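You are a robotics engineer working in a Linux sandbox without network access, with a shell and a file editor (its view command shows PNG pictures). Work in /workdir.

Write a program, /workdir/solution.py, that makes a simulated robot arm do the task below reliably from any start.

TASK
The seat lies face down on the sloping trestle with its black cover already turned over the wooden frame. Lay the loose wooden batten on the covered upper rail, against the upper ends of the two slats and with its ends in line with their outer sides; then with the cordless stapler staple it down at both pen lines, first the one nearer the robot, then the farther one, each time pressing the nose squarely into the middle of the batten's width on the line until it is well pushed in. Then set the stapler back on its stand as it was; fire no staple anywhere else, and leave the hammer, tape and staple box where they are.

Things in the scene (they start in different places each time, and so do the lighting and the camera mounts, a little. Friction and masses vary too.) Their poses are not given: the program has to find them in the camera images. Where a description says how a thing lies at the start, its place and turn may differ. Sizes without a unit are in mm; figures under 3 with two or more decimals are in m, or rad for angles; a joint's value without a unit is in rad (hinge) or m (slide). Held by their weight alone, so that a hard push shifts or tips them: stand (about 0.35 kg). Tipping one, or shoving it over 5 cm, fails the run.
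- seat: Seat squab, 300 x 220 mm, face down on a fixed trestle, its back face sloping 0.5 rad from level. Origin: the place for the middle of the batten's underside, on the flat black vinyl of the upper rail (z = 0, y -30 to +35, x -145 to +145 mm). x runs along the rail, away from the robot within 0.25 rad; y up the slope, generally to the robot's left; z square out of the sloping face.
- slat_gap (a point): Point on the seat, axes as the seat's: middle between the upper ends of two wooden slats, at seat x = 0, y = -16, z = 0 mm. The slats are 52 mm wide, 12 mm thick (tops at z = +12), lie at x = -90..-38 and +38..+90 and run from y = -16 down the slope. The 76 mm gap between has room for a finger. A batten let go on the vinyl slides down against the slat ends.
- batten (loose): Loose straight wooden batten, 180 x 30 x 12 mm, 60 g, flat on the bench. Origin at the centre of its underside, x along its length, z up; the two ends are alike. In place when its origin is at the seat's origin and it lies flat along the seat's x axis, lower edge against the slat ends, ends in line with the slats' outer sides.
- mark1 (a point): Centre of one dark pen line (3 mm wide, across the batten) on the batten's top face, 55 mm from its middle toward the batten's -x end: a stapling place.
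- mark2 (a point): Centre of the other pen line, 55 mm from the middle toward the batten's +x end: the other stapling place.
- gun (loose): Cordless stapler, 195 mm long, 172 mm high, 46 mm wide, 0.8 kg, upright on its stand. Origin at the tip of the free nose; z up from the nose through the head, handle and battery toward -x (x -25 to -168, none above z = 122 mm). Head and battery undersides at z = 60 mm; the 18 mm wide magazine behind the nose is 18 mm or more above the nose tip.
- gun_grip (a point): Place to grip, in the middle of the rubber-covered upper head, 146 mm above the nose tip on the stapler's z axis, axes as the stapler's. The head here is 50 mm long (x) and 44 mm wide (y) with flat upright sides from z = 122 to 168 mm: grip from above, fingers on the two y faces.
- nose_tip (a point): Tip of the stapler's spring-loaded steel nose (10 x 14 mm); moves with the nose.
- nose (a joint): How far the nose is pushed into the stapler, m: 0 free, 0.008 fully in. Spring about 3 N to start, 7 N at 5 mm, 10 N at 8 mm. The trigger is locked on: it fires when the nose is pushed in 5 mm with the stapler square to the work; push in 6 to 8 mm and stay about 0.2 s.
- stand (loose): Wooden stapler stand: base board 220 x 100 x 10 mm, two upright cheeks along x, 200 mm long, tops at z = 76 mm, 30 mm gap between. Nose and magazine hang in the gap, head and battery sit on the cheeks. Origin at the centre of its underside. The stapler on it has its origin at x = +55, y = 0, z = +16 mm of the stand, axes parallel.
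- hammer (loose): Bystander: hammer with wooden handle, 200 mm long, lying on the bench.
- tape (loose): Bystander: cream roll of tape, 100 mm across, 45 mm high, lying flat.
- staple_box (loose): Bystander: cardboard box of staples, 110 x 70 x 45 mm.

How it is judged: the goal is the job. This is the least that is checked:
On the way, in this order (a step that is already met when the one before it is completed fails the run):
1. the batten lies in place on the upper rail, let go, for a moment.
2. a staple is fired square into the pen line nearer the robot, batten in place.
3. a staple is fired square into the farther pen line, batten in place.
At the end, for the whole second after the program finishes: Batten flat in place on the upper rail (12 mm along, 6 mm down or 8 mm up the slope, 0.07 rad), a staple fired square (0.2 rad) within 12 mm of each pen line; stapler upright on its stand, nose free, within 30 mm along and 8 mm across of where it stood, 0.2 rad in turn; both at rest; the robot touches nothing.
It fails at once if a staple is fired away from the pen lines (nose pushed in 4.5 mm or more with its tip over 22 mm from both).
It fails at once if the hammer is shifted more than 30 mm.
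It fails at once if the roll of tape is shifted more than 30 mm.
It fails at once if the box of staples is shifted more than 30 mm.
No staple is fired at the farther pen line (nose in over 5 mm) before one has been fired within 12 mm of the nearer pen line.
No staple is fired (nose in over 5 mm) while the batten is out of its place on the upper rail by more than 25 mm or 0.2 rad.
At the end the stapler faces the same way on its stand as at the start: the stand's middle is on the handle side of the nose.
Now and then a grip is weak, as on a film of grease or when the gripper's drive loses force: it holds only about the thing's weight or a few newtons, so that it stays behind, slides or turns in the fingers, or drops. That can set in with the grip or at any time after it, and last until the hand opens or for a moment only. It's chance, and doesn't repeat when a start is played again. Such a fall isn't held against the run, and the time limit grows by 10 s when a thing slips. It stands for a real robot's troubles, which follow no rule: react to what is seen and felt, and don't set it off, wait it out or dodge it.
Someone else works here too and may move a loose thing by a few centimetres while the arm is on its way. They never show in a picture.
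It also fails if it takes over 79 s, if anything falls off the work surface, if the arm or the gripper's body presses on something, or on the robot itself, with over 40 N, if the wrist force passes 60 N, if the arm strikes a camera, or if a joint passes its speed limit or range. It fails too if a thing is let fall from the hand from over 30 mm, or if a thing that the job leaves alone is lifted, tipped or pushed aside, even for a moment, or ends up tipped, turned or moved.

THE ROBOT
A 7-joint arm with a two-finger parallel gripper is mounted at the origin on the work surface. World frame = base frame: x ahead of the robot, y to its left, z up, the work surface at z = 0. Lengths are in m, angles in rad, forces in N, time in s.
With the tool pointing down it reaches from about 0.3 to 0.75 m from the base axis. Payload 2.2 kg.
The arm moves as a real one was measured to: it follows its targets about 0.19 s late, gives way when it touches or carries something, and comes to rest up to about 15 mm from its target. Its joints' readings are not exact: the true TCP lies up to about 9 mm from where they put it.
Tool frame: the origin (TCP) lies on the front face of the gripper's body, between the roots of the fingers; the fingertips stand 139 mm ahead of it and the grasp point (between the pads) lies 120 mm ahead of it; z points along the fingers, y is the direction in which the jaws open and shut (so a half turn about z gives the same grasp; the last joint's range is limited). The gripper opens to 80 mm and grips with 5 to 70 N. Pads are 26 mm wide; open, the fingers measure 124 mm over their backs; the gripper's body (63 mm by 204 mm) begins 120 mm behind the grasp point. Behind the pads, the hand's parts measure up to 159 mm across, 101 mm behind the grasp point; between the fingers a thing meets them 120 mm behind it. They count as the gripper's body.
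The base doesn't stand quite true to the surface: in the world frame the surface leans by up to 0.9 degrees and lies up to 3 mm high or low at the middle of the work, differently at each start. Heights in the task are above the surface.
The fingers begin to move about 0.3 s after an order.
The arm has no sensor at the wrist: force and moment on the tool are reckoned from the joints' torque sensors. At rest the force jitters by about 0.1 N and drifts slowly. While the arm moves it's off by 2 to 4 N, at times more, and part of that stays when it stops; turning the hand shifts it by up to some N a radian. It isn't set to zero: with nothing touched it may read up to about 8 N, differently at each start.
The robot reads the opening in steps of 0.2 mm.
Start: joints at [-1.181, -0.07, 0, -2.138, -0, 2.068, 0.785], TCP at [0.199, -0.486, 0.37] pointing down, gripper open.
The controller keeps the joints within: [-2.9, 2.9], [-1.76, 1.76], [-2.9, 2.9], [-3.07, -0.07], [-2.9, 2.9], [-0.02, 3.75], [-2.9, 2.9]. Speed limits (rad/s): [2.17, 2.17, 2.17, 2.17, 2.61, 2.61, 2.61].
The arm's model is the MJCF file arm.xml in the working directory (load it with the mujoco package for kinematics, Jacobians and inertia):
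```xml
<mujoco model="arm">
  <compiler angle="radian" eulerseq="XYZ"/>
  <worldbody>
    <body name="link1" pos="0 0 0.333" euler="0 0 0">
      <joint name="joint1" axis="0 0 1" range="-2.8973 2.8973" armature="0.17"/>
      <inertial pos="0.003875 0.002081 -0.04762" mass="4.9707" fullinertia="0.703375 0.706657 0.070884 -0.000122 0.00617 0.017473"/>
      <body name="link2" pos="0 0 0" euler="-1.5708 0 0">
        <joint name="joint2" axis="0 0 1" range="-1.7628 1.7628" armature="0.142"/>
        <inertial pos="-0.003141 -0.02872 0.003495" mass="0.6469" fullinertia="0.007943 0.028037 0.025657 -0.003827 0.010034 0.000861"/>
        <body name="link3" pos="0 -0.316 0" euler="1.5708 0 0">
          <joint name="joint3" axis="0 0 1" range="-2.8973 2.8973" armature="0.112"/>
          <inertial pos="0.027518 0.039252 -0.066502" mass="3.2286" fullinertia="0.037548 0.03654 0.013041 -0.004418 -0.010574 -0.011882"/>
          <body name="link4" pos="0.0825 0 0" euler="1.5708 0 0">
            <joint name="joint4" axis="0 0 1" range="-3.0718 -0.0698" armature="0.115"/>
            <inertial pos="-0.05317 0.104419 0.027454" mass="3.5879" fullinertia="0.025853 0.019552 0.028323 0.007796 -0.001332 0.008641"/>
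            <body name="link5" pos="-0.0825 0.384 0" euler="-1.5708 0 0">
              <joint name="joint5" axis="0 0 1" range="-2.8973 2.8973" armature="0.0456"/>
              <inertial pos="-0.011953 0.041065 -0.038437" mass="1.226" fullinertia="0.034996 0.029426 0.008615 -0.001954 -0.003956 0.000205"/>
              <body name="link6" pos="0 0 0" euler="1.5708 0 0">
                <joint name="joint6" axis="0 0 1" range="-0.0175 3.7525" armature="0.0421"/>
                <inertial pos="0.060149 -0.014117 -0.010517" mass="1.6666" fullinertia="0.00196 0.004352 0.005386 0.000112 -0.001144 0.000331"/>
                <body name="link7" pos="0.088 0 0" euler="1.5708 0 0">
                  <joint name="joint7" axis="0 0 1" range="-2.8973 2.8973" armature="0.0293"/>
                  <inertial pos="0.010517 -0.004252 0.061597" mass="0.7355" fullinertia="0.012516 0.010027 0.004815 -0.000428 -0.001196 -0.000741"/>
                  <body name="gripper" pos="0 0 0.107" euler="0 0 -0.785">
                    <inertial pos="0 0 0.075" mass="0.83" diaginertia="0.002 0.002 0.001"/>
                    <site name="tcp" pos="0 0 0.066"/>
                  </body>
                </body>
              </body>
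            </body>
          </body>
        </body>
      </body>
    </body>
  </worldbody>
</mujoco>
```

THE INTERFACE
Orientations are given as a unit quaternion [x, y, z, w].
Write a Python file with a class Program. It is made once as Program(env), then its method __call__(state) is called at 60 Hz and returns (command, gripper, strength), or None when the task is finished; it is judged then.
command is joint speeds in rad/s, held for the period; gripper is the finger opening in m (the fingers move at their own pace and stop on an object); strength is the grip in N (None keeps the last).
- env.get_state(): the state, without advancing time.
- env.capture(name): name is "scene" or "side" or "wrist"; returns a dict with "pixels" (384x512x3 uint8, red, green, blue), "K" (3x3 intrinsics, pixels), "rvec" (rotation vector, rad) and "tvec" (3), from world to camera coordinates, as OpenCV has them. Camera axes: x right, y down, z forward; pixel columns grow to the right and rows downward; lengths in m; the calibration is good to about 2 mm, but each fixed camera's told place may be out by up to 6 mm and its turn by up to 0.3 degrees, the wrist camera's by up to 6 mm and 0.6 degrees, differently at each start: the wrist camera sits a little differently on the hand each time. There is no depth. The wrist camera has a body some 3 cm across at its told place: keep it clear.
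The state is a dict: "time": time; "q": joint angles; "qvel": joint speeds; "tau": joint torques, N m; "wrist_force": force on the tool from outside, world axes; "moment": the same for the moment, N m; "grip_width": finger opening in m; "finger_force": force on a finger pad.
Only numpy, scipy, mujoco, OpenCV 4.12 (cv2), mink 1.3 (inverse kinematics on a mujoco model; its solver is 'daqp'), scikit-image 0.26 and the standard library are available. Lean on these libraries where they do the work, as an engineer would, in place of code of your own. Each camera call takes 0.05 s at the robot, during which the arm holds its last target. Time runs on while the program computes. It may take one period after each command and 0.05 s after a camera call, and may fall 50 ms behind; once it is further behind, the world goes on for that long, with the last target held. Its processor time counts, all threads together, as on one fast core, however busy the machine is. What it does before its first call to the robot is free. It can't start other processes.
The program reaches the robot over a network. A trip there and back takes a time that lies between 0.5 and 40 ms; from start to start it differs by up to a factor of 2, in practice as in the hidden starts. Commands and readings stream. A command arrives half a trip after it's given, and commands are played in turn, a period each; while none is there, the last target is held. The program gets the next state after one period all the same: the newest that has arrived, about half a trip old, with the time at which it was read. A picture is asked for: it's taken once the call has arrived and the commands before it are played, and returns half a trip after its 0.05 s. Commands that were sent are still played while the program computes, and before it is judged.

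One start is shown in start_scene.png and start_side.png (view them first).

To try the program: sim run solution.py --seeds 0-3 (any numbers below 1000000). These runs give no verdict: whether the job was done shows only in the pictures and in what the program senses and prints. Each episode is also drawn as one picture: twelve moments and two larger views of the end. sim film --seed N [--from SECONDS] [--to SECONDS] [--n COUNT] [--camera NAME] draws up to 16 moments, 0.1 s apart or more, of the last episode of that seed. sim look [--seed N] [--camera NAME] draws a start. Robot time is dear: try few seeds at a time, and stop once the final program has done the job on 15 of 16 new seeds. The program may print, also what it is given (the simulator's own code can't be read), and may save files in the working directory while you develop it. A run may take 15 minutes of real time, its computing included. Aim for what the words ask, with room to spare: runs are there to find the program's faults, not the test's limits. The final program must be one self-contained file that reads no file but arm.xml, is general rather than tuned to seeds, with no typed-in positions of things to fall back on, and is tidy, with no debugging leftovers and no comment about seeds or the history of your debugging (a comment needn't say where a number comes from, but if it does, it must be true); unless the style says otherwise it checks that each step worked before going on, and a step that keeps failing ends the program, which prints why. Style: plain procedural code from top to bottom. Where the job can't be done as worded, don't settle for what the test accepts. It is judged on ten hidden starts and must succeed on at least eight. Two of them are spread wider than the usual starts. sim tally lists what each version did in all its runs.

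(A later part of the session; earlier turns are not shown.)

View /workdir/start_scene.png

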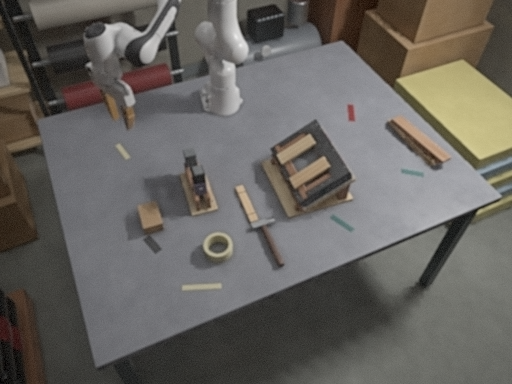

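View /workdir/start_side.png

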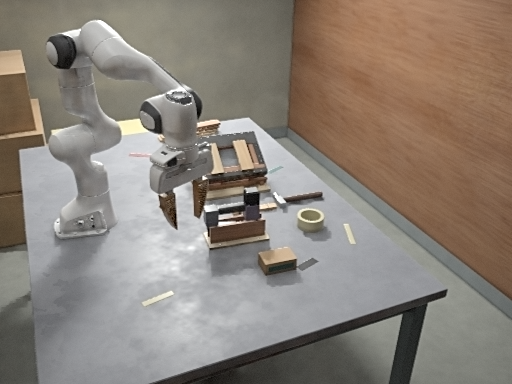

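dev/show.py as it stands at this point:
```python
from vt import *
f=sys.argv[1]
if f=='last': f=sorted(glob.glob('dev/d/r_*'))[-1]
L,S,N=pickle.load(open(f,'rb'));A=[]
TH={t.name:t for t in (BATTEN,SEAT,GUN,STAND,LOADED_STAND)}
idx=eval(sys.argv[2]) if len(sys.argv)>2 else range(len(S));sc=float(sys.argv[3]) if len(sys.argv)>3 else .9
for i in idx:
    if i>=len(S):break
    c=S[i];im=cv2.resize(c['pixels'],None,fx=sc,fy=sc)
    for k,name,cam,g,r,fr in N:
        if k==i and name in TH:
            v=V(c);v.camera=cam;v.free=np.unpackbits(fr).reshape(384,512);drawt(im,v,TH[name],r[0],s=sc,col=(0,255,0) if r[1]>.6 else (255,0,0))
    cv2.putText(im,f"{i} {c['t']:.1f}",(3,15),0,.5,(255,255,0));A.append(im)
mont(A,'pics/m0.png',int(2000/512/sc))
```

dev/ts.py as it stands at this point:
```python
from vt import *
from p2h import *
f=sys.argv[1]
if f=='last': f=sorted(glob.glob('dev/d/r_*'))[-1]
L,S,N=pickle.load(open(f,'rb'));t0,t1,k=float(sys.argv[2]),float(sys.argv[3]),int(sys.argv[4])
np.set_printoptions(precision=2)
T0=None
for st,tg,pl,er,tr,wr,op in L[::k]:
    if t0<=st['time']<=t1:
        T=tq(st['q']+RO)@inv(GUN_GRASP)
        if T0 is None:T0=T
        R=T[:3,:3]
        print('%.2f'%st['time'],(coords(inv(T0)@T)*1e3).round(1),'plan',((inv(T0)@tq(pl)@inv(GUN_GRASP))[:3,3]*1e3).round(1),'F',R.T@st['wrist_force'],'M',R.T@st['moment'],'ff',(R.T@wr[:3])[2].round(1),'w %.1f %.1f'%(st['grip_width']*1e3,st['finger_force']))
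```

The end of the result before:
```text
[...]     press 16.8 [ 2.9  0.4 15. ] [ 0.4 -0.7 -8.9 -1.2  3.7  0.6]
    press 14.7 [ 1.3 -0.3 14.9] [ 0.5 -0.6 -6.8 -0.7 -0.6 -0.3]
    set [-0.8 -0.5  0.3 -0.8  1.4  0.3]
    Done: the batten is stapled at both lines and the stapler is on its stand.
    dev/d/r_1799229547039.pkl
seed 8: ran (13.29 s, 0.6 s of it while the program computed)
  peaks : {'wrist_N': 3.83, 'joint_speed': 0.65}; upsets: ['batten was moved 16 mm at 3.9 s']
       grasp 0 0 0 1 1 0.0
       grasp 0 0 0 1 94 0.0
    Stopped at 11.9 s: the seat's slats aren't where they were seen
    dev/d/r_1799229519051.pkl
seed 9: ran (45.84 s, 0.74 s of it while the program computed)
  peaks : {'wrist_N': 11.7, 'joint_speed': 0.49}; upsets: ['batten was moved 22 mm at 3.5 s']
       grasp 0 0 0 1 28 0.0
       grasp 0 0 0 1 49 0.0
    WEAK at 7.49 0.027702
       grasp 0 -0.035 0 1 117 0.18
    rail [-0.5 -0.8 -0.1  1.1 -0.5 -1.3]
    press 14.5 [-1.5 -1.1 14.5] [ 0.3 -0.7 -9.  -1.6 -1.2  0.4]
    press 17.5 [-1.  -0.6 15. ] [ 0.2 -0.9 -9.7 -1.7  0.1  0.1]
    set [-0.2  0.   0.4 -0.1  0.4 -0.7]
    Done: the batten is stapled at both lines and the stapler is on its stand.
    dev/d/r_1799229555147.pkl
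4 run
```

```bash
cd /workdir; sed -n '/^seed 8/,/^seed 9/p' dev/out.txt; sed -n '/^seed 6: /,/^seed 7/p' dev/out.txt | grep -v "locate stap"; python dev/show.py dev/d/r_1799229519051.pkl "range(2,12)"; cp pics/m0.png pics/m1.png;  python dev/show.py dev/d/r_1799229557733.pkl "[2,3,4,5,6,7,8,9,10,11,12,13,-3,-2,-1]"; python dev/ts.py dev/d/r_1799229557733.pkl 44.5 48.5 8
```

View /workdir/pics/m1.png

View /workdir/pics/m0.png

```text
seed 8: ran (13.29 s, 0.6 s of it while the program computed)
  peaks (forces smoothed over 0.04 s; joint_speed as a share of its limit): {'wrist_N': 3.83, 'joint_speed': 0.65}; upsets: ['batten was moved 16 mm at 3.9 s']
  printed:
       locate batten 1.0 1.0 1.0 [ 7.7 10.   2.9 -0.2 -1.3  3.7]
       locate stapler's stand 0.14 0.72 0.0 [-5.7  4.2  3.9  0.6 -2.6 93.9]
       grasp 0 0 0 1 1 0.0
       locate batten 0.97 1.0 1.0 [ 12.4  -9.2   0.3 -10.3  -1.2   1. ]
       grasp 0 0 0 1 94 0.0
       locate batten 0.96 1.0 1.0 [ 0.2  0.1  0.3  1.5 -0.9 -0.2]
       locate batten 0.88 1.0 1.0 [ 0.   0.3  0.4  0.3  3.6 -0. ]
    width 0.027459 39.996843338012695
       held 0.89 1.0 [ 0.2  0.3 -1.1  0.9 13.7 -3.4]
       locate seat 0.47 0.77 0.0 [-17.1   9.9   2.7  -4.4   1.7 -38.4]
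       held 0.98 1.0 [-0.  -0.1 -0.1  1.5  2.9  0.9]
       locate seat 0.3 0.55 0.0 [  0.6  -0.   -2.6 -16.6  34.1  -4.7]
    Stopped at 11.9 s: the seat's slats aren't where they were seen
    dev/d/r_1799229519051.pkl
seed 9: ran (45.84 s, 0.74 s of it while the program computed)
seed 8 drawn, picture: /workdir/pics/film_22_8.png
seed 9 drawn, picture: /workdir/pics/film_22_9.png
seed 6: ran (50.67 s, 0.88 s of it while the program computed)
  peaks (forces smoothed over 0.04 s; joint_speed as a share of its limit): {'wrist_N': 26.84, 'joint_speed': 0.57}
  printed:
       locate batten 1.0 1.0 1.0 [-2.1 -0.4  6.   0.1  1.8 17.5]
       grasp 0 0.072 0 0.57 20 0.36
       grasp 0 0.055 0.15 0.83 20 0.57
       grasp 0 0.072 0.15 1 20 0.68
       locate batten 0.83 1.0 1.0 [-0.2  0.5  0.1 -0.3 10.1  0.2]
       locate batten 0.56 1.0 1.0 [-0.3  0.  -0.3 -0.2 -0.6 -1. ]
    width 0.027216 39.99831721186638
       held 0.91 1.0 [-0.8  0.6 -1.3 -0.3 -3.4  0.5]
       locate seat 0.52 0.7 0.0 [ -2.1  -2.3  -1.2 -20.   -4.9  12.7]
       held 1.0 1.0 [-0.3 -0.3  0.5  0.6 14.6  0.7]
       locate seat 0.25 0.84 0.0 [-10.1  -3.2 -14.1   9.7  -2.1  -3.6]
       locate batten 0.76 0.88 1.0 [ 6.3  2.9 19.   0.2  4.1 -1.9]
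       locate seat 0.58 0.79 0.0 [12.7  4.  18.4  4.6  3.6 -1.2]
    rail [-6.4 -1.1  0.6 -4.3  0.5 -0.8]
       locate batten 0.81 0.86 1.0 [-0.2  0.3  0.8  3.3  0.4 -0.5]
       grasp 0 0 0 1 0 0.0
       locate batten 0.81 0.91 1.0 [ 0.1  0.4 -0.4 -0.  -0.1 -4. ]
       locate batten 0.73 0.9 1.0 [ 0.  -0.   0.   1.9  9.6 -1.8]
    width 0.027459 39.99717816710472
       held 0.9 1.0 [-0.1  0.6 -0.3 -0.1  5.5  1.1]
       locate seat 0.48 0.8 0.0 [ 0.1  0.   1.1  9.9  0.1 -0.3]
       held 0.98 1.0 [ 0.  -0.2 -0.   0.9  0.4  2. ]
       locate seat 0.26 0.97 0.0 [ 0.5 -0.  -0.3 -7.9  4.5 -3.4]
       locate batten 0.8 0.86 1.0 [-0.  -0.9  0.1 -0.2  0.7  2.9]
       locate seat 0.61 0.77 0.0 [-0.6  0.4  0.6  2.7 -2.1  3.1]
    rail [ 0.5 -1.3 -0.5 -2.9  2.8 -0.2]
       on stand 1.0 [ 0.   0.3  1.   1.   0.  -7.7]
       on stand 0.92 [ 0.3 -0.   0.6 -0.4 -0.5 -9.8]
       on stand 0.93 [ 0.8  0.5  1.5  2.  -1.7 -4.3]
    width 0.041796 69.94037988428317
       gun 29.3 0.94 [0.2 1.2 0.7 3.4 4.7 7.3]
       gun 31.5 0.9 [-18.    0.4   1.3  -0.6 106.   -0.4]
       locate batten 0.65 0.86 1.0 [ 0.2  0.1  0.  -0.  -0.1 -1.6]
       gun 32.7 0.9 [-18.3   0.4   1.5  -0.7 108.3   0.2]
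       gun 35.6 0.91 [-18.1   0.3   1.5  -0.6 106.4   0.4]
    press 16.3 [ 0.7 -1.5 13.5] [ 1.1 -0.7 -9.9 -0.7 -3.7 -0.6]
       gun 37.2 0.95 [-17.8   0.3   1.4  -0.2 105.5  -0.2]
       locate batten 0.24 0.72 1.0 [ 0.1  0.9 -0.1 -0.   0.1  0.4]
       gun 38.1 0.89 [-1.770e+01  5.000e-01  1.500e+00  1.000e-01  1.052e+02 -1.100e+00]
       gun 41.1 0.91 [-17.4   0.5   1.4   0.4 102.4  -1.8]
    press 17.5 [-0.9  0.6 14.3] [ 1.5 -0.4 -9.  -0.5 -5.4 -1.2]
       gun 44.2 0.87 [-17.8   0.5   1.4   0.3 105.   -0.5]
       locate stand 0.56 0.97 0.0 [-0.1  0.  -2.1  0.   0.1 -2.7]
       gun 45.1 0.89 [-18.    0.6   1.5   0.5 106.6  -0.7]
       locate stand 0.33 0.96 0.0 [ 0.5  0.   0.5  0.1 -0.2  0.9]
    set [-0.5  0.1  4.7 -0.3  3.7 -0.1]
       on stand 1.0 [ 0.1  0.2  1.5  0.6  0.  -4.8]
    Done: the batten is stapled at both lines and the stapler is on its stand.
    dev/d/r_1799229557733.pkl
seed 7: ran (42.83 s, 0.66 s of it while the program computed)
44.52 [-0.  0. -0.  0.  0.  0.] plan [ 27.3   1.1 -19.5] F [-9.87  3.96 -4.55] M [ 0.34  2.05 -1.44] ff 8.2 w 41.8 69.9
44.66 [ 29.9  -0.6 -24.5  -0.7  -9.1  -3.3] plan [ 42.5   1.1 -33.6] F [-5.05  2.7  -7.97] M [ 0.03  1.13 -1.27] ff 8.2 w 41.8 69.9
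44.79 [ 45.   -0.4 -33.5  -1.2 -24.2  -4.4] plan [ 43.    1.1 -34. ] F [-6.72  2.18 -7.35] M [ 0.17  1.21 -1.28] ff 8.2 w 41.8 69.9
44.92 [ 43.3   0.5 -35.    0.2 -17.4  -3.7] plan [ 43.    1.1 -34. ] F [-6.16  2.77 -7.45] M [ 0.31  1.22 -1.02] ff 8.2 w 41.8 69.9
45.06 [ 41.4   0.9 -35.1   1.3 -12.   -3.7] plan [ 43.    1.1 -34. ] F [-5.93  2.83 -6.16] M [ 0.17  1.35 -0.99] ff 8.2 w 41.8 69.9
45.25 [ 42.6   0.8 -34.2   1.3 -14.   -3.9] plan [ 42.8   1.1 -35.6] F [-5.68  4.46 -6.16] M [ 0.43  1.25 -1.18] ff 8.2 w 41.8 69.9
45.38 [ 42.8   1.  -35.7   1.5 -15.5  -4.5] plan [ 42.3   1.1 -42.7] F [-6.02  4.05 -5.37] M [ 0.39  1.29 -1.18] ff 8.2 w 41.8 69.9
45.52 [ 42.3   1.4 -43.7   2.3 -17.1  -4.2] plan [ 41.3   1.2 -55.5] F [-7.2   3.43 -3.79] M [ 0.08  1.66 -1.3 ] ff 8.2 w 41.8 69.9
45.65 [ 40.9   1.5 -58.4   2.6 -16.8  -3.3] plan [ 40.    1.2 -71.3] F [-6.27  4.15 -5.33] M [ 0.33  1.4  -1.21] ff 8.2 w 41.8 69.9
45.78 [ 39.2   1.5 -75.3   2.7 -16.   -3.2] plan [ 38.8   1.3 -86. ] F [-7.08  2.33 -7.02] M [ 0.23  1.38 -1.1 ] ff 8.2 w 41.8 69.9
45.92 [ 38.    1.4 -89.6   2.6 -15.8  -3.3] plan [ 38.    1.3 -96.1] F [-6.33  4.14 -6.97] M [ 0.49  1.2  -1.33] ff 8.2 w 41.8 69.9
46.05 [ 38.6   1.2 -93.4   1.7 -16.5  -2.6] plan [  37.7    1.3 -100.1] F [-7.44  3.57  0.52] M [ 0.25  2.72 -1.19] ff 8.2 w 41.8 70.0
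46.18 [ 38.5   1.1 -93.5   2.2 -16.6  -3.3] plan [  37.7    1.3 -100.5] F [-6.78  3.77  1.25] M [ 0.31  2.47 -1.34] ff 8.2 w 41.8 70.0
46.32 [ 38.9   1.2 -93.8   2.3 -18.2  -2.9] plan [  37.5    1.3 -102.4] F [-6.3   3.15  1.24] M [ 0.15  2.41 -1.18] ff 8.2 w 41.8 70.0
46.45 [ 39.2   1.2 -94.3   2.  -19.2  -2.8] plan [  37.1    1.3 -106.4] F [-5.18  2.9   2.06] M [ 0.26  2.17 -1.16] ff 8.2 w 41.8 70.0
46.58 [ 40.    1.2 -95.2   1.3 -21.9  -2.4] plan [  36.9    1.3 -108.3] F [-5.06  3.39  2.44] M [ 0.27  2.19 -1.23] ff 8.2 w 41.8 70.0
46.72 [ 40.1   1.2 -95.3   1.2 -22.1  -2.4] plan [  36.9    1.3 -108.4] F [-5.42  3.3   2.66] M [ 0.26  2.3  -1.24] ff 6.6 w 41.8 70.0
46.85 [ 40.    1.2 -95.5   1.3 -21.7  -2.4] plan [  36.9    1.3 -108.4] F [-4.43  3.15  3.71] M [ 0.26  2.   -1.27] ff 3.6 w 41.8 70.0
46.98 [ 38.9   1.3 -97.1   1.5 -18.8  -2.4] plan [  36.9    1.3 -108.4] F [-3.12  2.5   3.64] M [ 0.25  1.77 -1.1 ] ff 0.5 w 41.8 70.0
47.12 [  36.6    1.5 -100.7    1.9  -12.8   -2.5] plan [  36.9    1.3 -108.4] F [-1.67  3.18  4.16] M [ 0.51  1.59 -1.01] ff -1.0 w 41.8 70.0
47.25 [  36.8    1.4 -103.6    2.1  -13.4   -3.6] plan [  36.9    1.3 -108.4] F [-2.27  2.26  6.11] M [ 0.2   1.92 -1.05] ff -1.0 w 41.8 70.0
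47.38 [  36.8    1.7 -106.9    3.1  -17.3   -4.3] plan [  36.9    1.3 -108.4] F [-6.23  4.11  1.94] M [ 0.45  1.59 -1.19] ff -1.0 w 43.0 20.0
47.52 [  37.     1.7 -107.     3.   -18.3   -4.5] plan [  36.9    1.3 -108.4] F [-6.86  3.96  7.97] M [ 0.44  1.92 -1.14] ff -1.0 w 43.0 20.0
47.65 [  36.8    1.7 -107.4    3.   -17.7   -4.5] plan [  36.9    1.3 -108.4] F [-5.29  2.78  2.8 ] M [ 0.05  1.29 -1.03] ff -1.0 w 47.1 0.0
47.78 [  36.1    1.5 -109.9    2.8  -15.2   -4.6] plan [  36.9    1.3 -108.4] F [-4.64  3.23  1.83] M [ 0.18  1.17 -1.01] ff -1.0 w 59.5 0.0
47.92 [  36.1    1.2 -111.8    2.   -16.    -4.6] plan [  36.9    1.3 -108.4] F [-4.73  2.57  3.15] M [-0.07  1.29 -0.93] ff -1.0 w 72.9 0.0
48.05 [  35.8    1.  -112.5    1.7  -16.6   -4.1] plan [  36.9    1.3 -108.4] F [-4.83  3.13  2.77] M [ 0.07  1.26 -1.02] ff -1.0 w 79.5 0.0
48.18 [  35.8    1.  -112.5    2.1  -16.7   -4.2] plan [  36.9    1.3 -108.4] F [-4.97  3.17  3.12] M [ 0.06  1.31 -1.06] ff -1.0 w 79.9 0.0
48.32 [  36.     1.1 -112.4    2.1  -17.    -4.2] plan [  36.1    1.4 -103.9] F [-5.9   3.32  1.91] M [ 0.05  1.43 -1.12] ff 0.0 w 79.9 0.0
48.45 [  36.6    2.4 -102.1    5.1   -6.3   -2.3] plan [ 31.8   1.6 -80.7] F [-6.89  4.03 -1.88] M [ 0.59  1.14 -1.29] ff 0.0 w 79.9 0.0
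```

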